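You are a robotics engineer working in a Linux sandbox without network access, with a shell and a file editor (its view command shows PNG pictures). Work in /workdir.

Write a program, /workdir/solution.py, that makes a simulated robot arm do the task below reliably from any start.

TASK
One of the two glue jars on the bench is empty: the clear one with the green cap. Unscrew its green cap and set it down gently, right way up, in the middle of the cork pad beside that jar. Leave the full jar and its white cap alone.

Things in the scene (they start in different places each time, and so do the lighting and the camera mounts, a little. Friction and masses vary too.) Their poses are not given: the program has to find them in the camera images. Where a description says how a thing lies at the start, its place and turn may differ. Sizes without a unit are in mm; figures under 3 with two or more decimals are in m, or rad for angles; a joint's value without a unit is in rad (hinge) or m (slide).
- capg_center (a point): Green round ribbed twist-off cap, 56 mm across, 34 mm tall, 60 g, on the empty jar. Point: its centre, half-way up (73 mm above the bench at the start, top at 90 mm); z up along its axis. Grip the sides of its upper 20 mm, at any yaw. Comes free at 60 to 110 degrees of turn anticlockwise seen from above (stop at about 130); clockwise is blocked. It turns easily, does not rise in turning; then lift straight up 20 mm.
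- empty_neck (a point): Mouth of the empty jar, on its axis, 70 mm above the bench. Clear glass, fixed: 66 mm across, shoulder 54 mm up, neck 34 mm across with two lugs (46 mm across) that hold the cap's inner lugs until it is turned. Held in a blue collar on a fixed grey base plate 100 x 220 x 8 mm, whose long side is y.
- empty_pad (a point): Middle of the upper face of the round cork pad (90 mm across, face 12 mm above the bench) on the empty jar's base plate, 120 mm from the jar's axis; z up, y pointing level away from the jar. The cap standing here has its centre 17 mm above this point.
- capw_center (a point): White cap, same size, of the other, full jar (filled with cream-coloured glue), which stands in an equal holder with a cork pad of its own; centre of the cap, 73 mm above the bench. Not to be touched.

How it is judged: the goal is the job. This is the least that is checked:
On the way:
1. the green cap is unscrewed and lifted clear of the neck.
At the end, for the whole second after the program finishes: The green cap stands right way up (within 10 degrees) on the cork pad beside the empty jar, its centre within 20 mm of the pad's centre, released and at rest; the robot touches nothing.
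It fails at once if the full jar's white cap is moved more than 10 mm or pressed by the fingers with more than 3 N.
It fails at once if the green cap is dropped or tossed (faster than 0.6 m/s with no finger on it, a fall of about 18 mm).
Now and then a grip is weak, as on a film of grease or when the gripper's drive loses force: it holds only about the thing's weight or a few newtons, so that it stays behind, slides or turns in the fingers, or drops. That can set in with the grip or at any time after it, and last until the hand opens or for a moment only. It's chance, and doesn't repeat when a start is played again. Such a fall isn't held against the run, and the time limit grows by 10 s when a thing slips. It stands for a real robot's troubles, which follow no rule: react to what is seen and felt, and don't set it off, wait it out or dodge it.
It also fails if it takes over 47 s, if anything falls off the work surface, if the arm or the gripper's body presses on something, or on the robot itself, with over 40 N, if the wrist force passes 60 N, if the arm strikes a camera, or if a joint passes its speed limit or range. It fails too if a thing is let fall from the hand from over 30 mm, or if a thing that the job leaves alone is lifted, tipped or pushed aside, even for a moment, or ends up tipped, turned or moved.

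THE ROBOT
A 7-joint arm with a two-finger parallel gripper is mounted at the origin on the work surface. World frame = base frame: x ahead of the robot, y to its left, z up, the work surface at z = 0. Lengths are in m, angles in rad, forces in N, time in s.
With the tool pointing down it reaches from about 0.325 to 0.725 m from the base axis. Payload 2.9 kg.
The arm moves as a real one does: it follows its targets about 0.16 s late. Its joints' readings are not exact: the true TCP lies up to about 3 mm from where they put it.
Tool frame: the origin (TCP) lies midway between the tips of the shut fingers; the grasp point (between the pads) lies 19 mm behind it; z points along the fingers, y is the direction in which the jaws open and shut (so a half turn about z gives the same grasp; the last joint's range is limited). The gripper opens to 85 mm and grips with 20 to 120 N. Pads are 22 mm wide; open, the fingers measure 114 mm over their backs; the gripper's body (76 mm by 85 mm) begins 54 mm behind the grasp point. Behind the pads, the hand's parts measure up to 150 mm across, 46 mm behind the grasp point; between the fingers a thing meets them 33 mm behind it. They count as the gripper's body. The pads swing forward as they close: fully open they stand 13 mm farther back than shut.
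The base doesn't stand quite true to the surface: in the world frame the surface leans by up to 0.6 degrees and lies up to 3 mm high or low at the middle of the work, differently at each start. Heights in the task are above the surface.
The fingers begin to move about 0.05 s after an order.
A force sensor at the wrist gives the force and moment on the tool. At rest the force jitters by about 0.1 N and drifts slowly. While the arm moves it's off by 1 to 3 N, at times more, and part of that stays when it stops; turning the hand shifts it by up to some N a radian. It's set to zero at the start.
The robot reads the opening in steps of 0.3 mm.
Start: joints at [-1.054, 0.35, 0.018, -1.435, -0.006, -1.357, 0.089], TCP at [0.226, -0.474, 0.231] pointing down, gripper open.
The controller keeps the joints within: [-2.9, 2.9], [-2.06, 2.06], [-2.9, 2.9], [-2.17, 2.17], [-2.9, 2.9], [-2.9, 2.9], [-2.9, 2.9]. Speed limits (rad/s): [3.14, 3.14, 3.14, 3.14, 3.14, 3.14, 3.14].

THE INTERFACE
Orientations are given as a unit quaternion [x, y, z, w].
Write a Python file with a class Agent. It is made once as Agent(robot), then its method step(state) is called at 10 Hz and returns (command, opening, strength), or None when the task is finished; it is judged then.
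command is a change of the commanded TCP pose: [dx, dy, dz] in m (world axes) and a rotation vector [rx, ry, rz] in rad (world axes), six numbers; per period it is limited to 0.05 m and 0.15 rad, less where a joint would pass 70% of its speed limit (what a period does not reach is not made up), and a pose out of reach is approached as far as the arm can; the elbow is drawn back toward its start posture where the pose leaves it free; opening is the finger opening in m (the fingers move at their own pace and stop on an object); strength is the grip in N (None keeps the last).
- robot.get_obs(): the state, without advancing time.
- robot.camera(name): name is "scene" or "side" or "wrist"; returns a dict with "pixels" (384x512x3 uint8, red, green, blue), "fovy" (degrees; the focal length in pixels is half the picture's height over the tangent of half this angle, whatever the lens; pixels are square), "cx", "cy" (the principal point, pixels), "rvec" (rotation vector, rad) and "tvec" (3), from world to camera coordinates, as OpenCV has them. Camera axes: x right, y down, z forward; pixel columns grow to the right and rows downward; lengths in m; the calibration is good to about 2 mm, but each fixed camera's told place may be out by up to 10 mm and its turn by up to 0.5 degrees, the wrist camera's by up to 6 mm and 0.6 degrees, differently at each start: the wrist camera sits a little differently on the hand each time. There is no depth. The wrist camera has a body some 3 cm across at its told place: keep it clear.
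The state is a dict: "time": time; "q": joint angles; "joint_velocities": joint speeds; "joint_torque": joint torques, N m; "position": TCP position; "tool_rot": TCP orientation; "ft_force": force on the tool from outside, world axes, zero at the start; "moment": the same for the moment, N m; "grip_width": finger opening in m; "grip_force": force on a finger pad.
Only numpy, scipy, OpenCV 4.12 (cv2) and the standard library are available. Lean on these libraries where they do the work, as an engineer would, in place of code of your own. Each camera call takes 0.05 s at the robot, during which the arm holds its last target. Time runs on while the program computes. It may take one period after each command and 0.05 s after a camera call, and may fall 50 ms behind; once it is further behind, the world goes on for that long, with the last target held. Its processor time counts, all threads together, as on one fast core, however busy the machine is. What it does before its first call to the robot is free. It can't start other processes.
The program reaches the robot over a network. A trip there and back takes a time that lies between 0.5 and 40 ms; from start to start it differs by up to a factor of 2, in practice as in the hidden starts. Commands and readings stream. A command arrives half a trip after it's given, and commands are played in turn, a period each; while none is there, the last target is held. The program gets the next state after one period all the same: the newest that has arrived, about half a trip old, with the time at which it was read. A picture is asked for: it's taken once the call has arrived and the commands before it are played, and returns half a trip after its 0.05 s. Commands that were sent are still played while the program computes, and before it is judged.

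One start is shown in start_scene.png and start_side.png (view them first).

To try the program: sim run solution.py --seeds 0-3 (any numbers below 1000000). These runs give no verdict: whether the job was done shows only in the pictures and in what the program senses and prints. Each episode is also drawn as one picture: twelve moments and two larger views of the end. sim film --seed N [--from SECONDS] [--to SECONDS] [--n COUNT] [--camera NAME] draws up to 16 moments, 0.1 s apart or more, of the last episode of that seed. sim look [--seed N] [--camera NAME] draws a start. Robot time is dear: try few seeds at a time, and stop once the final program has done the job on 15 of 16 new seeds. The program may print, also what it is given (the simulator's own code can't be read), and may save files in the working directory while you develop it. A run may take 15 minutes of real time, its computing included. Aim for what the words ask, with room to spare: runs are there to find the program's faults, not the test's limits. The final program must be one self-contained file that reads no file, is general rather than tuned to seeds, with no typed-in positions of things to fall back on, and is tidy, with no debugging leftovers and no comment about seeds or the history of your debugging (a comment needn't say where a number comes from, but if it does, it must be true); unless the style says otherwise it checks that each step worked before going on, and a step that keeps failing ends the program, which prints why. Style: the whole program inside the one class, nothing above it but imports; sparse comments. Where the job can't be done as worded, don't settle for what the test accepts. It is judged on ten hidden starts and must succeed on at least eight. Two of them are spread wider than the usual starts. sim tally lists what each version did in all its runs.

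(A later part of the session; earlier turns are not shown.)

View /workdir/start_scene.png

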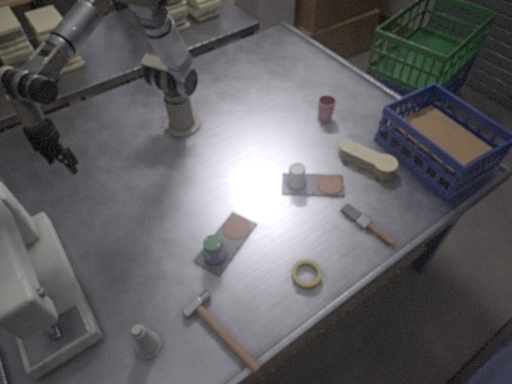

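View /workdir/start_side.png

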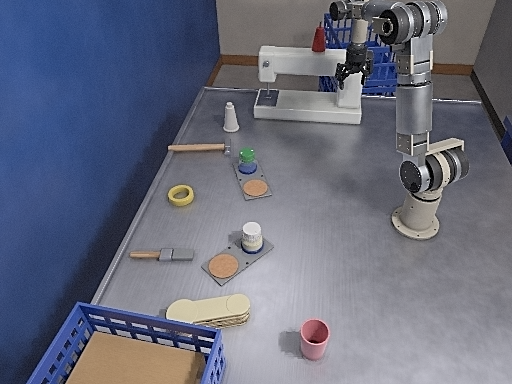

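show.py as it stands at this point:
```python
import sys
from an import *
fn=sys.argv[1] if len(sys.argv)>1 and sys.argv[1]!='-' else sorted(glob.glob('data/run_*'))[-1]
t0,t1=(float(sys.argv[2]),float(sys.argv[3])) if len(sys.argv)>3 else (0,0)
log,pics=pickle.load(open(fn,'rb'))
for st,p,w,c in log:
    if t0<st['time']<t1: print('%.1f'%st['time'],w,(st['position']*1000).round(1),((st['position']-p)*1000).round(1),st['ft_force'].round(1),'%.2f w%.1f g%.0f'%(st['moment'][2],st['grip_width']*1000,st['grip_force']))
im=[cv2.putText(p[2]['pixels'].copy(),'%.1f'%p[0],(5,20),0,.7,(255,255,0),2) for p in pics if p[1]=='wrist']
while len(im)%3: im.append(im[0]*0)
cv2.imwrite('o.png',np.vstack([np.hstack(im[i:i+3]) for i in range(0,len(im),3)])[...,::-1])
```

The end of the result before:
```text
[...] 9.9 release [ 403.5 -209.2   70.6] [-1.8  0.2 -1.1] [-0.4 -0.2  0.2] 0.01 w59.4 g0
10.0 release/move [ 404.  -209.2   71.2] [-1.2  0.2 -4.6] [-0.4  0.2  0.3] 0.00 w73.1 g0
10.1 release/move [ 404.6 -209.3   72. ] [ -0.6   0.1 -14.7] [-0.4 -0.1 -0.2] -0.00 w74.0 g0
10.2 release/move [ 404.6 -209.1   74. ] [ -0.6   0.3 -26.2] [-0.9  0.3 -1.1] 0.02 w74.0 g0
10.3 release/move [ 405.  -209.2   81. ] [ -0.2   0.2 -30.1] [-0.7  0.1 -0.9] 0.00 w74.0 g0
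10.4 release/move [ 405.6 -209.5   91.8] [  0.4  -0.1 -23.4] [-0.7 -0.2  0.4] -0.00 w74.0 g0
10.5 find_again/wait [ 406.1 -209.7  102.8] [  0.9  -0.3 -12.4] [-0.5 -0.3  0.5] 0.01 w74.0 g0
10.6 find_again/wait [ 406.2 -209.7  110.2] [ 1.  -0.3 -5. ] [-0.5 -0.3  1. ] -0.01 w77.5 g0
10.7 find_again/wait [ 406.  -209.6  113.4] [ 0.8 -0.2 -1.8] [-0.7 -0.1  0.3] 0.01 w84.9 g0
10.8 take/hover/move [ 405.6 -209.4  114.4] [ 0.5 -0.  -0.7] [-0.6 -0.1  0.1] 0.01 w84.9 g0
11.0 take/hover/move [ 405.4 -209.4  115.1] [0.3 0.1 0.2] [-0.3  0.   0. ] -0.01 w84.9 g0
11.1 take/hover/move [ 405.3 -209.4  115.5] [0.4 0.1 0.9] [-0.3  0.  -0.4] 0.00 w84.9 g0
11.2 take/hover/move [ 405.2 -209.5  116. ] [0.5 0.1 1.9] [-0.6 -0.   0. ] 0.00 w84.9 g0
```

```bash
cd /workdir; sim run fake.py --seeds 7; f=$(ls -t data/run_* | head -1); python3 show.py $f 9.6 11.0
```

```text
seed 7: ran (25.26 s)
  peaks (forces smoothed over 0.04 s; joint_speed as a share of its limit): {'wrist_N': 20.5, 'joint_speed': 0.4}
  printed:
    t 3.1 top [ 404.2 -209.7   90.2] inhand [ -18.4  -75.9 -130.5] turn 165.4
    t 5.3 top [ 405.1 -208.5   90.4] inhand [  2.3   0.4 -20.5] turn 165.4
    FAKE at 7.35 0.00037908219388941574 0.0004083356330506459
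    t 9.8 no dots
    At 10.2 s: the lugs still hold the cap
    t 11.2 top [ 404.  -210.3   89.3] inhand [ -0.9  -1.1 -24.1] turn 25.5
    t 16.9 no dots
    t 18.4 no dots
    t 20.3 no dots
    t 23.9 top [437.2 -92.5  46.5] inhand [ -1.6   1.1 -69.3] turn 103.4
    Done: the cap stands 1.3 mm from the pad's centre
    jar [ 405.2 -209.4   90.2] pad [438.2 -93.4  12.2] dist 120.6 dots-plate 91.3 mount [-0.7  0.3 -0.1 -0.4 -0.4  0.1]
    data/run_215112783.pkl q7 max 1.65
seed 7 drawn, picture: /workdir/pics/film_35_7.png
1 run
9.7 take/twist/relax [ 404.5 -208.6   69.5] [-0.7  0.8 -2.2] [-0.6  0.  -0.6] -0.02 w54.4 g43
9.8 take/lift [ 403.8 -209.2   69.8] [-1.4  0.2 -2.5] [ 1.1 -0.3 -1.1] -0.00 w54.4 g43
9.9 take/lift [ 403.9 -209.    70.4] [-1.4  0.4 -2.5] [ 1.  -0.6 -1.1] 0.02 w54.4 g43
10.0 take/lift [ 403.9 -209.    71.1] [-1.3  0.4 -2.4] [ 0.3 -0.1 -0.9] 0.01 w54.4 g43
10.1 take/lift [ 403.9 -209.    71.4] [-1.3  0.4  1.9] [ 0.8 -1.  -8.5] 0.00 w54.4 g44
10.2 release [ 403.9 -208.9   71.5] [-1.4  0.6  2.9] [  2.2  -2.2 -16.4] 0.02 w54.4 g45
10.3 release [ 403.  -208.4   71.9] [-2.2  1.1  3.3] [-1.   0.3 -1.7] 0.01 w57.9 g0
10.4 release/move [ 405.4 -209.7   72.7] [ 0.1 -0.3 -0.3] [-0.6 -0.2  0.2] 0.00 w71.9 g0
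10.5 release/move [ 405.2 -209.5   71.6] [ -0.1  -0.  -13.1] [-0.7  0.2 -0.3] 0.01 w74.0 g0
10.6 release/move [ 406.2 -209.8   72.6] [  1.   -0.4 -26.5] [-0.2 -0.2  0.3] -0.01 w74.0 g0
10.7 release/move [ 405.1 -209.2   76.2] [ -0.1   0.2 -34.5] [-1.4  0.2 -0.8] 0.01 w74.0 g0
10.8 release/move [ 405.1 -209.3   87. ] [ -0.1   0.1 -28.2] [-1.   0.4  0.1] 0.01 w74.0 g0
10.9 find_again/wait [ 405.5 -209.5   99. ] [  0.2  -0.  -16.2] [-0.2  0.1  0.1] -0.00 w74.0 g0
```

```bash
cd /workdir; cat solution.py; sim run solution.py --seeds 200-205
```

```text
from collections import deque
from itertools import combinations

import cv2
import numpy as np
from scipy.optimize import least_squares
from scipy.spatial.transform import Rotation


class Agent:
    """Unscrews the empty jar's green cap and stands it on the cork pad beside the jar."""

    CAP_WIDTH = 0.056
    CAP_HEIGHT = 0.034
    CAP_TOP = 0.090
    DOT_SPACING = 0.042  # two white dots lie opposite each other on the cap's top
    PAD_RADIUS = 0.045
    PAD_TOP = 0.012
    PAD_DISTANCE = 0.120
    GRIP_DEPTH = 0.020  # TCP below the cap's top; the fingertips stand about 4 mm higher
    LIFT = 0.022
    SURVEY_HEIGHT = 0.22
    OPEN = 0.085
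    STRENGTH = 40.0
    TURNS = np.radians([88, 103, 72])  # the later ones serve if the lugs still hold
    TRIES = 4

    class Failure(Exception):
        pass

    def __init__(self, robot):
        self.robot = robot
        self.plan = None
        self.opening = self.OPEN
        self.mount = np.zeros(6)
        self.snags = 0

    def step(self, state):
        self.state = state
        if self.plan is None:
            self.target = np.array(state["position"])
            self.attitude = Rotation.from_quat(state["tool_rot"])
            self.trail = deque([self.target] * 4, maxlen=4)
            self.plan = self.job()
        try:
            command = next(self.plan, None)
        except self.Failure as failure:
            print(f"Stopped: {failure}")
            return None
        return None if command is None else (command, self.opening, self.STRENGTH)

    # The job

    def job(self):
        top, angle = yield from self.survey()
        for _ in range(self.TRIES):
            trouble = yield from self.take(top, angle)
            trouble = trouble or (yield from self.put_down())
            if trouble:
                print(f"At {self.state['time']:.1f} s: {trouble}")
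            yield from self.release()
            top, angle = yield from self.find_again()
            miss = top - self.pad - [0, 0, self.CAP_HEIGHT]
            if np.linalg.norm(miss[:2]) < 0.010 and abs(miss[2]) < 0.006:
                print(f"Done: the cap stands {1000 * np.linalg.norm(miss[:2]):.1f} mm from the pad's centre")
                return
        raise self.Failure(f"after {self.TRIES} tries, {trouble or 'the cap is not in the middle of the pad'}")

    def survey(self):
        views = [self.look(name) for name in ("scene", "side")]
        jar = self.rough_cap(views, self.CAP_TOP - self.CAP_HEIGHT / 2)
        pad = self.find_pad(views, jar, self.PAD_TOP, 0.03)
        self.yaw = self.handy_yaw(pad - jar, jar)
        yield from self.hover((jar + pad) / 2, self.SURVEY_HEIGHT, self.yaw, ahead=0.015, speed=0.4)
        yield from self.wait(3)
        plate = far = self.look("wrist")
        if far["dots"] is None:
            far = yield from self.sight_cap(jar, self.CAP_TOP + 0.08, self.yaw, ahead=-0.02)
        near = yield from self.sight_cap(self.cap_pose(far)[0], self.CAP_TOP + 0.022, self.yaw - self.TURNS[0])
        self.jar, self.locked_angle = self.calibrate([far, near])
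        self.pad = self.find_pad([plate], self.jar, self.jar[2] - self.CAP_TOP + self.PAD_TOP, 0.008)
        return self.jar, self.locked_angle

    def take(self, top, angle):
        """Grips the cap, unscrews it if need be and lifts it. Returns what went wrong, if anything."""
        over_jar = np.linalg.norm((top - self.jar)[:2]) < 0.03
        seated = np.linalg.norm(top - self.jar) < 0.007
        turn = self.TURNS[self.snags] - self.turned(angle) if seated else 0.0
        yaw = self.yaw if over_jar else self.handy_yaw(top - self.jar, top)
        if not seated:
            top = yield from self.triangulate(top, yaw)
        yield from self.hover(top, max(top[2], self.jar[2]) + 0.02, yaw - turn)
        self.tare()
        if not (yield from self.move(top - [0, 0, self.GRIP_DEPTH], speed=0.07, until=lambda: self.pushed(8))):
            return "the fingers met something on the way down"
        yield from self.settle()
        if not (yield from self.close()):
            return "the grip is not firm"
        self.in_hand = np.array([0, 0, top[2] - self.state["position"][2]])
        if seated:
            yield from self.twist(turn)
        angle = self.look_in_hand()
        if not self.firm():
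            return "the grip gave way"
        # If glare hides the dots, the pull felt in lifting tells whether the cap is free.
        if seated and angle is not None and abs(self.turned(angle) - self.TURNS[self.snags]) > np.radians(10):
            return "the cap did not turn with the fingers"
        return (yield from self.lift())

    def close(self):
        self.tare()
        self.opening = 0.0
        for _ in range(12):
            yield self.comply()
            if self.firm():
                break
        yield from self.relax(3)
        return self.firm()

    def twist(self, turn):
        for share in np.diff(self.ramp(abs(turn) / 0.12), prepend=0):
            yield self.comply(turn=share * turn)
            if abs(self.state["moment"][2] - self.zero_moment[2]) > 0.8 or self.pushed(35):
                break
        yield from self.relax(3)

    def lift(self):
        start, depth = self.carried_top(), self.in_hand[2]
        passes_jar = np.linalg.norm((np.linspace(start, self.pad) - self.jar)[:, :2], axis=1).min() < 0.07
        clear = max(start[2], self.jar[2] if passes_jar else self.pad[2] + self.CAP_HEIGHT) + self.LIFT
        for _ in range(60):
            height, pull = self.carried_top()[2], -self.force()[2]
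            under_lugs = height < start[2] + 0.005
            if under_lugs and pull > 6:
                yield self.comply(rise=-0.004)
                self.snags = (self.snags + 1) % len(self.TURNS)
                return "the lugs still hold the cap"
            if height > clear or pull > 12 or not self.firm():
                break
            yield self.comply(rise=0.0006 if under_lugs or self.target[2] + depth > clear else 0.005)
        for _ in range(2):
            yield self.comply(rise=0.0)
        self.look_in_hand()
        if self.firm() and self.in_hand[2] > depth - 0.004 and self.carried_top()[2] > clear - 0.003:
            return None
        yield from self.lower(start)
        return "the cap did not rise with the hand"

    def put_down(self):
        rest = self.pad + [0, 0, self.CAP_HEIGHT]
        yield from self.move([*rest[:2], self.target[2]], self.yaw, speed=0.2, until=self.lost)
        self.tare()
        yield from self.move(rest, speed=0.15, until=lambda: self.lost() or self.pushed(6))
        yield from self.wait(2)
        self.look_in_hand()
        yield from self.lower(rest)
        return "the cap fell from the fingers" if self.lost() else None

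    def lower(self, rest):
        """Brings the cap's top down toward the point rest until the cap is felt to stand."""
        goal = rest - self.in_hand
        self.tare()
        yield from self.move(goal + [0, 0, 0.004], speed=0.04, until=lambda: self.lost() or self.pushed(6))
        while not self.lost() and self.force()[2] < (1.8 if self.state["position"][2] < goal[2] + 0.003 else 6):
            if self.target[2] < goal[2] - 0.014:
                self.look_in_hand()  # in a weak grip the cap stands while the fingers slide on
                if abs(self.carried_top()[2] - rest[2]) > 0.006:
                    raise self.Failure("nothing is felt under the cap")
                break
            yield self.comply(rise=-0.0005)
        yield from self.relax(3)

    def release(self):
        self.opening = max(self.opening, 0.074)
        for _ in range(15):
            yield self.comply()
            if self.state["grip_width"] > 0.071:
                break
        else:
            raise self.Failure("the fingers do not open")
        yield from self.move([*self.target[:2], max(self.target[2] + 0.03, self.jar[2] + 0.025)], speed=0.15)
        self.opening = self.OPEN

    def find_again(self):
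        yield from self.wait(3)
        view = self.look("wrist")
        if view["dots"] is None:
            yield from self.hover((self.jar + self.pad) / 2, self.SURVEY_HEIGHT, self.yaw)
            yield from self.wait(2)
            place = self.rough_cap([self.look(name) for name in ("scene", "side", "wrist")], self.CAP_HEIGHT)
            view = yield from self.sight_cap(place, self.jar[2] + 0.07, self.yaw, ahead=-0.02)
        return self.cap_pose(view)

    def triangulate(self, top, yaw):
        """The top of a loose cap, which may lean, from two places."""
        if np.linalg.norm((top - (self.jar + self.pad) / 2)[:2]) > 0.17:
            raise self.Failure("the cap lies too far from its plate to be gripped clear of other things")
        z = max(top[2], self.jar[2]) + 0.03
        views = [(yield from self.sight_cap(top, z, yaw, -0.05)), (yield from self.sight_cap(top, z, yaw, 0.01))]
        point = cv2.triangulatePoints(*map(self.projection, views), *(view["dots"].mean(axis=0) for view in views))
        return point[:3, 0] / point[3, 0]

    def sight_cap(self, place, z, yaw, ahead=0.0):
        """A wrist view that shows the dots. Glare can hide them, so other yaws are tried too."""
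        inward = np.copysign(0.45, np.arctan2(place[1], place[0]) - yaw)
        for attempt in range(3):
            yield from self.hover(place, z, yaw + attempt * inward, ahead)
            yield from self.wait(3)
            view = self.look("wrist")
            if view["dots"] is not None:
                return view
        raise self.Failure("the green cap's top is not seen from any side: it may have tipped over")

    def look_in_hand(self):
        """Notes where the cap's top is from the TCP. Returns the dots' heading, or None if unseen."""
        view = self.look("wrist")
        if view["dots"] is None:
            return None
        top, angle = self.cap_pose(view)
        if self.firm() and np.linalg.norm(top - view["tcp"] - [0, 0, self.GRIP_DEPTH]) > self.GRIP_DEPTH:
            return None
        self.in_hand = top - view["tcp"]
        return angle

    def carried_top(self):
        return self.state["position"] + self.in_hand

    def turned(self, angle):
        return (angle - self.locked_angle + 0.4) % np.pi - 0.4

    @staticmethod
    def handy_yaw(direction, place):
        """The yaw with the jaws across the direction that leaves the last joint room to unscrew up to it."""
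        least = np.arctan2(place[1], place[0]) - np.pi / 4
        return least + (np.arctan2(direction[1], direction[0]) - least) % np.pi

    # Motion and touch

    def tare(self):
        self.zero_force = np.array(self.state["ft_force"])
        self.zero_moment = np.array(self.state["moment"])

    def force(self):
        return self.state["ft_force"] - self.zero_force

    def pushed(self, limit):
        return np.linalg.norm(self.force()) > limit

    def firm(self):
        return abs(self.state["grip_width"] - self.CAP_WIDTH) < 0.006 and self.state["grip_force"] > self.STRENGTH / 2

    def lost(self):
        return self.state["grip_width"] < self.CAP_WIDTH - 0.006 or self.in_hand[2] < 0

    @staticmethod
    def ramp(periods_at_peak):
        count = max(2, int(np.ceil(periods_at_peak * np.pi / 2)))
        return (1 - np.cos(np.pi * np.arange(1, count + 1) / count)) / 2

    def track(self, target, attitude=None):
        """The command to the next pose, trimmed at low speed for what joint friction leaves over."""
        command = np.r_[target - self.target, 0, 0, 0]
        if np.linalg.norm(self.trail[-1] - self.trail[0]) < 0.02:
            lagged = np.dot([0.15, 0.5, 0.35, 0], self.trail)
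            command[:3] += np.clip(0.25 * (lagged - self.state["position"]), -0.001, 0.001)
        if attitude is not None:
            command[3:] = (attitude * self.attitude.inv()).as_rotvec()
            self.attitude = attitude
        self.target = target
        self.trail.append(target)
        return command

    def comply(self, turn=0.0, rise=None):
        """The command that gives way to the wrist force, but for a rise that is asked for."""
        force = self.force()
        shift = np.clip(6e-5 * (force - np.clip(force, -1.5, 1.5)), -0.001, 0.001)
        if rise is not None:
            shift[2] = rise
        self.target = self.target + shift
        self.trail.append(self.target)
        self.attitude = Rotation.from_rotvec([0, 0, turn]) * self.attitude
        return np.r_[shift, 0, 0, turn]

    def move(self, goal, yaw=None, speed=0.25, until=None):
        """Moves on an arc about the base, tool down. Returns False if until() cut the move short."""
        start, end = (np.array([np.hypot(x, y), np.arctan2(y, x), z, 0]) for x, y, z in (self.target, goal))
        start[3] = start[1] + (self.attitude.as_euler("xyz")[2] - start[1] + np.pi) % (2 * np.pi) - np.pi
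        end[3] = start[3] if yaw is None else yaw
        periods = max(10 * np.linalg.norm(goal - self.target) / speed, abs(end[3] - start[3]) / 0.14)
        for share in self.ramp(periods):
            if until and until():
                return False
            radius, bearing, z, heading = start + share * (end - start)
            yield self.track(np.array([radius * np.cos(bearing), radius * np.sin(bearing), z]),
                             Rotation.from_euler("xz", [np.pi, heading]))
        return True

    def hover(self, place, z, yaw, ahead=0.0, speed=0.25):
        yield from self.move([place[0] + ahead * np.cos(yaw), place[1] + ahead * np.sin(yaw), z], yaw, speed)

    def wait(self, periods):
        for _ in range(periods):
            yield self.track(self.target)

    def relax(self, periods):
        for _ in range(periods):
            yield self.comply()

    def settle(self):
        for _ in range(10):
            yield self.track(self.target)
            if np.linalg.norm(self.target - self.state["position"]) < 0.001:
                break

    # Vision

    def look(self, name):
        shot = self.robot.camera(name)
        image = cv2.GaussianBlur(np.float32(shot["pixels"]), (3, 3), 0) + 10
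        sample = image[::8, ::8].reshape(-1, 3)
        red, green, blue = cv2.split(image / np.median(sample / sample[:, 1:2], axis=0))
        focal = len(image) / 2 / np.tan(np.radians(shot["fovy"]) / 2)
        view = {
            "name": name,
            "lens": np.array([[focal, 0, shot["cx"]], [0, focal, shot["cy"]], [0, 0, 1]]),
            "pose": np.c_[Rotation.from_rotvec(shot["rvec"]).as_matrix(), shot["tvec"]],
            "tcp": np.array(self.robot.get_obs()["position"]),
            "green": np.uint8(np.maximum(red, blue) < 0.95 * green - 4),
            "cork": np.float32((blue < 0.82 * red) & (green < 0.92 * red) & (blue < 0.95 * green)),
        }
        view["dots"] = self.find_dots(view["green"], red, green - (red + blue) / 2) if name == "wrist" else None
        return view

    def projection(self, view):
        if view["name"] != "wrist":
            return view["lens"] @ view["pose"]
        pose = Rotation.from_rotvec(self.mount[3:]).as_matrix() @ view["pose"]
        pose[:, 3] += self.mount[:3]
        return view["lens"] @ pose

    def project(self, view, points):
        return cv2.perspectiveTransform(np.float64([points]), self.projection(view))[0]

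    def level_to_image(self, view, z):
        return self.projection(view) @ [[1, 0, 0], [0, 1, 0], [0, 0, z], [0, 0, 1]]

    def on_level(self, view, pixels, z):
        xy = cv2.perspectiveTransform(np.float64([pixels]), np.linalg.inv(self.level_to_image(view, z)))[0]
        return np.c_[xy, np.full(len(xy), z)]

    def rough_cap(self, views, z):
        """The cap-sized green patch within reach that the fixed cameras agree on best."""
        places, fits = [], []
        for view in views:
            _, _, stats, centres = cv2.connectedComponentsWithStats(view["green"])
            for area, centre in zip(stats[1:, cv2.CC_STAT_AREA], centres[1:]):
                if area < 30:
                    continue
                place = self.on_level(view, [centre], z)[0]
                size = 2 * np.sqrt(area / np.pi) * (view["pose"][2] @ [*place, 1]) / view["lens"][0, 0]
                fit = 1 - abs(size / self.CAP_WIDTH - 1)
                if fit > 0.55 and 0.25 < np.hypot(*place[:2]) < 0.82:
                    places.append(place)
                    fits.append(fit)
        if not places:
            raise self.Failure("no green cap is in sight within reach")
        places = np.array(places)
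        support = (np.linalg.norm(places[:, None] - places, axis=2) < 0.06) * fits
        return np.average(places, axis=0, weights=support[support.sum(axis=1).argmax()])

    def find_pad(self, views, jar, z, slack):
        """Matches a disc in top-down maps of cork colour, 1 mm a cell, at the pad's distance from the jar."""
        half, span = 55, 155
        disc = cv2.circle(np.zeros((2 * half + 1,) * 2, np.float32), (half, half), round(1000 * self.PAD_RADIUS), 1, -1)
        corner = jar[:2] - (half + span) / 1000
        cells = [[0.001, 0, corner[0]], [0, 0.001, corner[1]], [0, 0, 1]]
        cork = np.mean([cv2.warpPerspective(view["cork"], self.level_to_image(view, z) @ cells,
                                            (2 * (half + span) + 1,) * 2, flags=cv2.INTER_LINEAR | cv2.WARP_INVERSE_MAP)
                        for view in views], axis=0)
        score = cv2.matchTemplate(cork, 2 * disc - 1, cv2.TM_CCORR) / disc.sum()
        offsets = np.dstack(np.meshgrid(*[np.arange(-span, span + 1) / 1000] * 2))
        score[abs(np.linalg.norm(offsets, axis=2) - self.PAD_DISTANCE) > slack] = 0
        _, best, _, (column, row) = cv2.minMaxLoc(score)
        if best < 0.3:
            raise self.Failure("no cork pad is in sight beside the jar")
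        return np.r_[jar[:2] + offsets[row, column], z]

    @staticmethod
    def find_dots(green, red, greenness):
        """The pixels of the cap's dots: two pale round spots on green, rightly spaced. Or None."""
        outlines, _ = cv2.findContours(green, cv2.RETR_EXTERNAL, cv2.CHAIN_APPROX_SIMPLE)
        if not outlines:
            return None
        x, y, w, h = cv2.boundingRect(max(outlines, key=cv2.contourArea))
        left, upper = max(x - 30, 0), max(y - 30, 0)
        pallor = np.uint8(np.clip(60 + 0.7 * red - greenness, 0, 255))
        options = cv2.SimpleBlobDetector_Params()
        options.blobColor, options.minArea, options.maxArea = 255, 15, 900
        options.minThreshold, options.maxThreshold, options.thresholdStep = 50, 255, 3
        options.minInertiaRatio, options.minConvexity = 0.45, 0.85
        spots = []
        for blob in cv2.SimpleBlobDetector_create(options).detect(pallor[upper:y + h + 30, left:x + w + 30]):
            centre = np.add(blob.pt, [left, upper])
            column, row = map(round, centre)
            ring = cv2.circle(np.zeros_like(green), (column, row), round(0.8 * blob.size), 1) > 0
            contrast = pallor[row, column] - np.median(pallor[ring])
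            if contrast > 12 and np.median(greenness[ring]) > max(6, 2 * greenness[row, column]):
                spots.append((contrast, centre, blob.size))
        for (_, one, size), (_, other, other_size) in combinations(sorted(spots, key=lambda spot: -spot[0]), 2):
            gap = np.linalg.norm(other - one)
            if 4.5 * max(size, other_size) < gap < 9 * min(size, other_size) and gap > 0.5 * min(w, h):
                return np.array([one, other])
        return None

    def cap_pose(self, view):
        """The middle of the level cap's top, and the dots' heading. Their spacing gives the height."""
        low, high = (self.on_level(view, view["dots"], z) for z in (0.0, self.CAP_TOP))
        gap_low, gap_high = (np.linalg.norm(pair[1] - pair[0]) for pair in (low, high))
        first, second = low + (high - low) * (self.DOT_SPACING - gap_low) / (gap_high - gap_low)
        return (first + second) / 2, np.arctan2(second[1] - first[1], second[0] - first[0])

    def calibrate(self, views):
        """Fits the cap's pose and the wrist camera's mounting error to views from different yaws."""
        def misfit(x):
            self.mount = x[4:]
            arm = self.DOT_SPACING / 2 * np.array([np.cos(x[3]), np.sin(x[3]), 0])
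            errors = []
            for view in views:
                dots = self.project(view, [x[:3] - arm, x[:3] + arm])
                errors.append(min(dots - view["dots"], dots - view["dots"][::-1], key=np.linalg.norm))
            return np.r_[np.ravel(errors), x[4:7] / 0.003, x[7:] / 0.005, (x[2] - self.CAP_TOP) / 0.003]

        top, angle = self.cap_pose(views[-1])
        fit = least_squares(misfit, np.r_[top, angle, np.zeros(6)], method="lm", ftol=1e-4)
        if np.abs(misfit(fit.x)).max() > 5:
            raise self.Failure("the wrist camera's views of the cap disagree")
        return fit.x[:3], fit.x[3]
seed 200: ran (17.82 s)
  peaks (forces smoothed over 0.04 s; joint_speed as a share of its limit): {'wrist_N': 12.59, 'joint_speed': 0.36}
  printed:
    Done: the cap stands 2.3 mm from the pad's centre
seed 201: ran (18.41 s)
  peaks (forces smoothed over 0.04 s; joint_speed as a share of its limit): {'wrist_N': 12.04, 'joint_speed': 0.35}
  printed:
    Done: the cap stands 0.5 mm from the pad's centre
seed 202: ran (18.79 s)
  peaks (forces smoothed over 0.04 s; joint_speed as a share of its limit): {'wrist_N': 12.44, 'joint_speed': 0.36}
  printed:
    Done: the cap stands 1.0 mm from the pad's centre
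seed 203: ran (18.6 s)
  peaks (forces smoothed over 0.04 s; joint_speed as a share of its limit): {'wrist_N': 13.38, 'joint_speed': 0.37}
  printed:
    Done: the cap stands 2.3 mm from the pad's centre
seed 204: ran (18.62 s)
  peaks (forces smoothed over 0.04 s; joint_speed as a share of its limit): {'wrist_N': 12.29, 'joint_speed': 0.36}
  printed:
    Done: the cap stands 0.8 mm from the pad's centre
seed 205: ran (18.13 s)
  peaks (forces smoothed over 0.04 s; joint_speed as a share of its limit): {'wrist_N': 12.06, 'joint_speed': 0.37}
  printed:
    Done: the cap stands 0.3 mm from the pad's centre
seed 200 drawn, picture: /workdir/pics/film_41_200.png
seed 201 drawn, picture: /workdir/pics/film_41_201.png
seed 202 drawn, picture: /workdir/pics/film_41_202.png
seed 203 drawn, picture: /workdir/pics/film_41_203.png
seed 204 drawn, picture: /workdir/pics/film_41_204.png
seed 205 drawn, picture: /workdir/pics/film_41_205.png
6 run
```

```bash
cd /workdir; sed -i 's/that the fixed cameras agree on best/that the views agree on best/' solution.py; sim run solution.py --seeds 206-210
```

```text
seed 206: ran (18.1 s)
  peaks (forces smoothed over 0.04 s; joint_speed as a share of its limit): {'wrist_N': 14.4, 'joint_speed': 0.37}
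  printed:
    Done: the cap stands 1.9 mm from the pad's centre
seed 207: ran (21.78 s)
  peaks (forces smoothed over 0.04 s; joint_speed as a share of its limit): {'wrist_N': 15.36, 'joint_speed': 0.37}
  printed:
    At 8.2 s: the grip is not firm
    Done: the cap stands 0.5 mm from the pad's centre
seed 208: ran (21.27 s)
  peaks (forces smoothed over 0.04 s; joint_speed as a share of its limit): {'wrist_N': 13.56, 'joint_speed': 0.36}
  printed:
    At 8.0 s: the grip is not firm
    Done: the cap stands 0.5 mm from the pad's centre
seed 209: ran (17.7 s)
  peaks (forces smoothed over 0.04 s; joint_speed as a share of its limit): {'wrist_N': 13.75, 'joint_speed': 0.36}
  printed:
    Done: the cap stands 1.1 mm from the pad's centre
seed 210: ran (18.47 s)
  peaks (forces smoothed over 0.04 s; joint_speed as a share of its limit): {'wrist_N': 13.24, 'joint_speed': 0.37}
  printed:
    Done: the cap stands 2.2 mm from the pad's centre
seed 206 drawn, picture: /workdir/pics/film_46_206.png
seed 207 drawn, picture: /workdir/pics/film_46_207.png
seed 208 drawn, picture: /workdir/pics/film_46_208.png
seed 209 drawn, picture: /workdir/pics/film_46_209.png
seed 210 drawn, picture: /workdir/pics/film_46_210.png
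5 run
```

```bash
cd /workdir; sim tally | tail -4; ls pics | grep -E '_21[1-5]\.png' || sim run solution.py --seeds 211-215
```

```text
version 14, fake.py: 1 runs, on seeds 7; peak wrist force 45 N, highest fall 0 mm, largest shift of a thing to be left alone 0 mm
version 15, fake.py: 2 runs, on seeds 7; peak wrist force 20 N, highest fall 0 mm, largest shift of a thing to be left alone 0 mm
version 16, solution.py: 6 runs, on seeds 200-205; peak wrist force 13 N, highest fall 0 mm, largest shift of a thing to be left alone 0 mm
version 17, solution.py as it stands: 5 runs, on seeds 206-210; peak wrist force 15 N, highest fall 0 mm, largest shift of a thing to be left alone 0 mm
seed 211: ran (18.42 s)
  peaks (forces smoothed over 0.04 s; joint_speed as a share of its limit): {'wrist_N': 11.38, 'joint_speed': 0.36}
  printed:
    Done: the cap stands 0.7 mm from the pad's centre
seed 212: ran (19.01 s)
  peaks (forces smoothed over 0.04 s; joint_speed as a share of its limit): {'wrist_N': 14.3, 'joint_speed': 0.36}
  printed:
    Done: the cap stands 1.9 mm from the pad's centre
seed 213: ran (22.19 s)
  peaks (forces smoothed over 0.04 s; joint_speed as a share of its limit): {'wrist_N': 10.51, 'joint_speed': 0.37}
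  printed:
    At 8.0 s: the grip is not firm
    Done: the cap stands 1.4 mm from the pad's centre
seed 214: ran (18.5 s)
  peaks (forces smoothed over 0.04 s; joint_speed as a share of its limit): {'wrist_N': 12.52, 'joint_speed': 0.37}
  printed:
    Done: the cap stands 1.0 mm from the pad's centre
seed 215: ran (18.6 s)
  peaks (forces smoothed over 0.04 s; joint_speed as a share of its limit): {'wrist_N': 11.79, 'joint_speed': 0.36}
  printed:
    Done: the cap stands 1.2 mm from the pad's centre
seed 211 drawn, picture: /workdir/pics/film_51_211.png
seed 212 drawn, picture: /workdir/pics/film_51_212.png
seed 213 drawn, picture: /workdir/pics/film_51_213.png
seed 214 drawn, picture: /workdir/pics/film_51_214.png
seed 215 drawn, picture: /workdir/pics/film_51_215.png
5 run
```

```bash
cd /workdir; python3 - <<'E'
import cv2,glob,numpy as np
t=[]
for s in range(200,216):
    im=cv2.imread(glob.glob(f'pics/film_*_{s}.png')[0])[675:]
    t.append(cv2.putText(cv2.resize(im,(600,225),interpolation=cv2.INTER_AREA),str(s),(5,35),0,.7,(0,255,255),2))
t+=[t[0]*0]*2
cv2.imwrite('o.png',np.vstack([np.hstack(t[i:i+3]) for i in range(0,18,3)]))
E
sim tally
```

View /workdir/o.png

```text
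versions 1-5: 15 runs
version 6, fake.py: 1 runs, on seeds 9; peak wrist force 15 N, highest fall 1 mm, largest shift of a thing to be left alone 0 mm
version 7, fake.py: 1 runs, on seeds 10; peak wrist force 14 N, highest fall 0 mm, largest shift of a thing to be left alone 0 mm
version 8, fake.py: 1 runs, on seeds 11; peak wrist force 11 N, highest fall 4 mm, largest shift of a thing to be left alone 0 mm
version 9, fake.py: 1 runs, on seeds 9; peak wrist force 15 N, highest fall 43 mm, largest shift of a thing to be left alone 0 mm
version 10, fake.py: 1 runs, on seeds 11; peak wrist force 12 N, highest fall 2 mm, largest shift of a thing to be left alone 0 mm
version 11, solution.py: 10 runs, on seeds 100-109; peak wrist force 16 N, highest fall 1 mm, largest shift of a thing to be left alone 0 mm
version 12, dev.py: 1 runs, on seeds 104; peak wrist force 12 N, highest fall 1 mm, largest shift of a thing to be left alone 0 mm
version 13, fake.py: 1 runs, on seeds 104; peak wrist force 10 N, highest fall 0 mm, largest shift of a thing to be left alone 0 mm
version 14, fake.py: 1 runs, on seeds 7; peak wrist force 45 N, highest fall 0 mm, largest shift of a thing to be left alone 0 mm
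version 15, fake.py: 2 runs, on seeds 7; peak wrist force 20 N, highest fall 0 mm, largest shift of a thing to be left alone 0 mm
version 16, solution.py: 6 runs, on seeds 200-205; peak wrist force 13 N, highest fall 0 mm, largest shift of a thing to be left alone 0 mm
version 17, solution.py as it stands: 10 runs, on seeds 206-215; peak wrist force 15 N, highest fall 0 mm, largest shift of a thing to be left alone 0 mm
```

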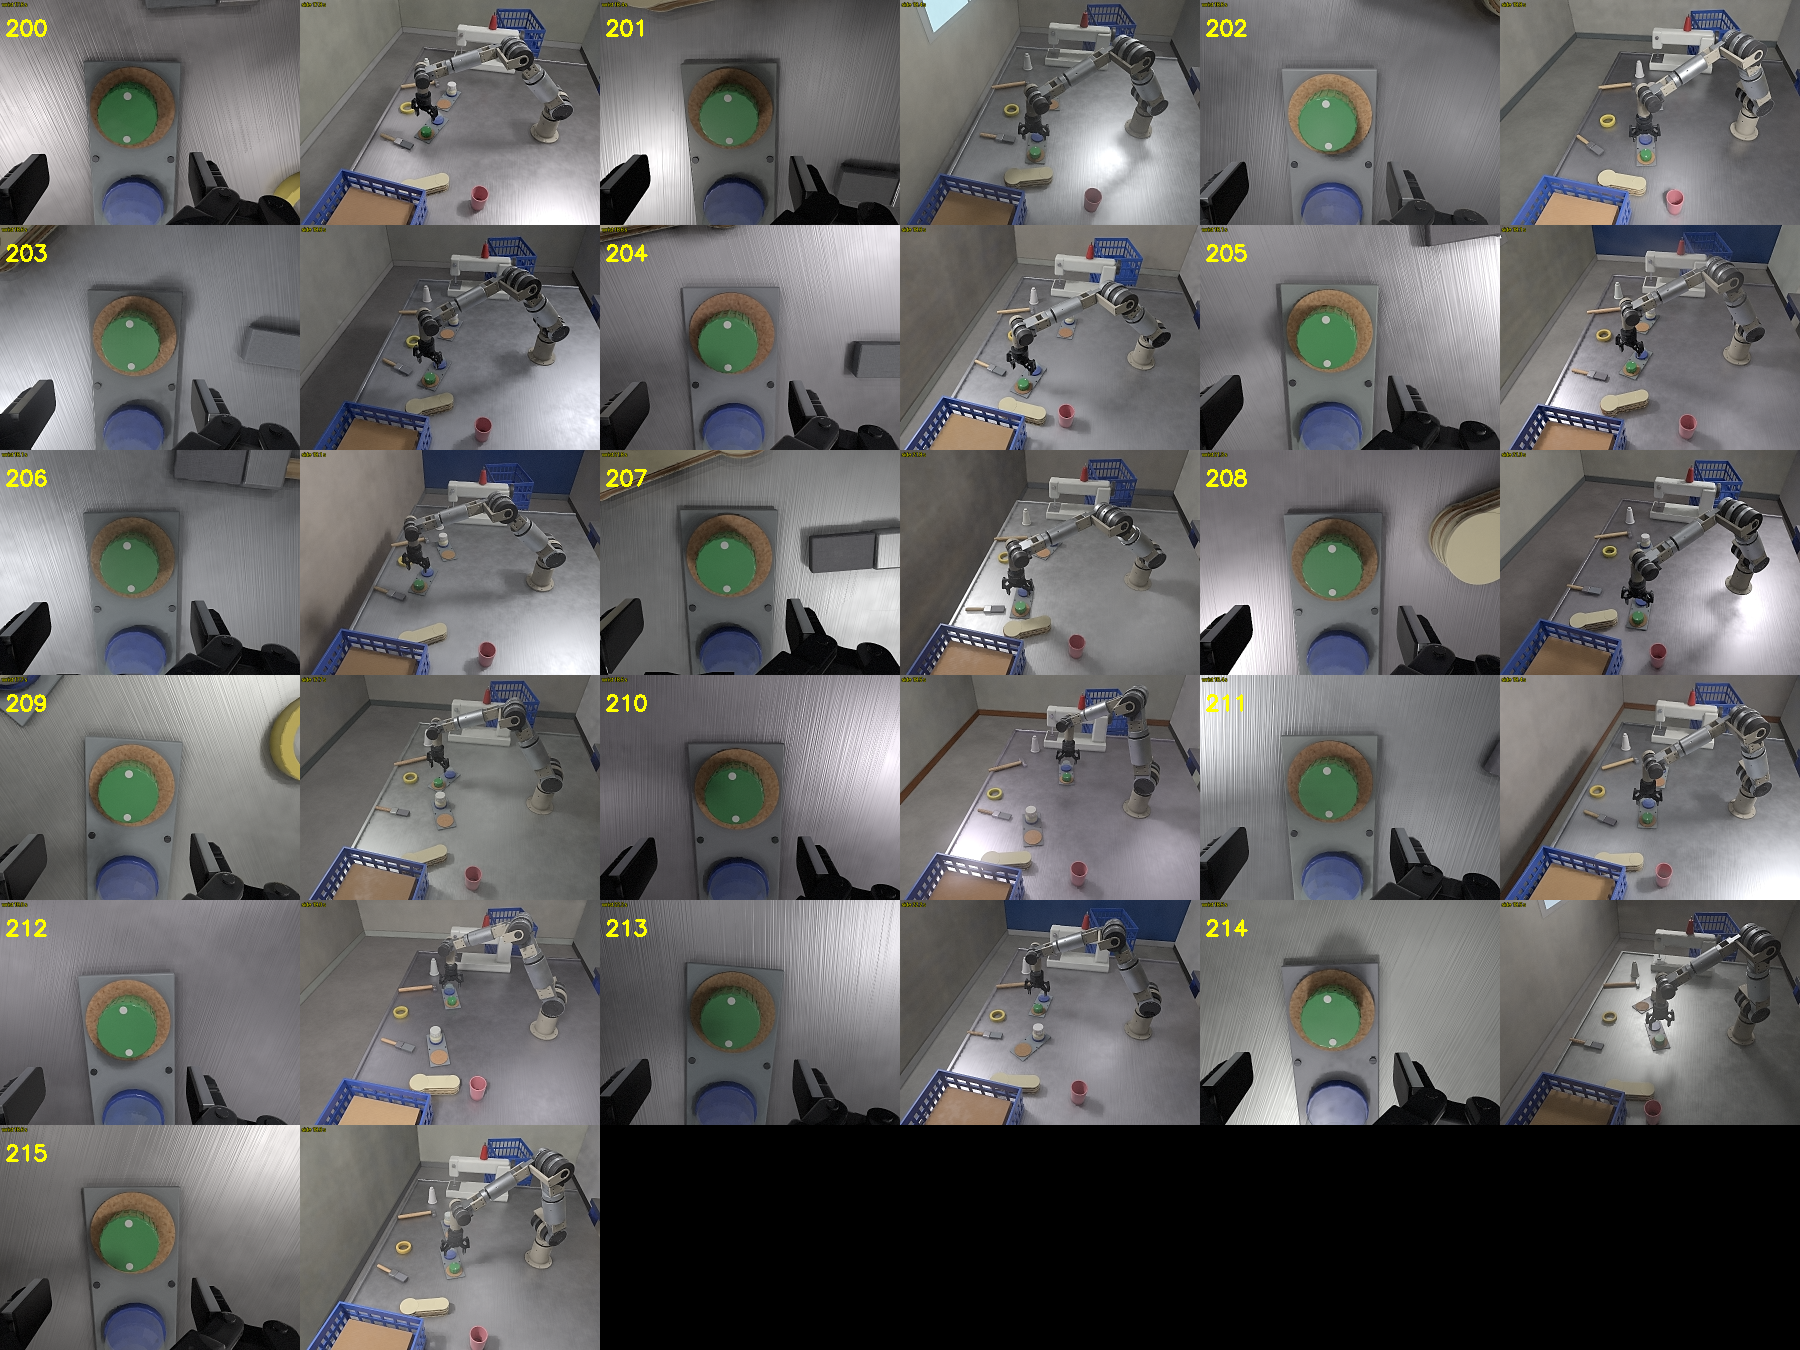

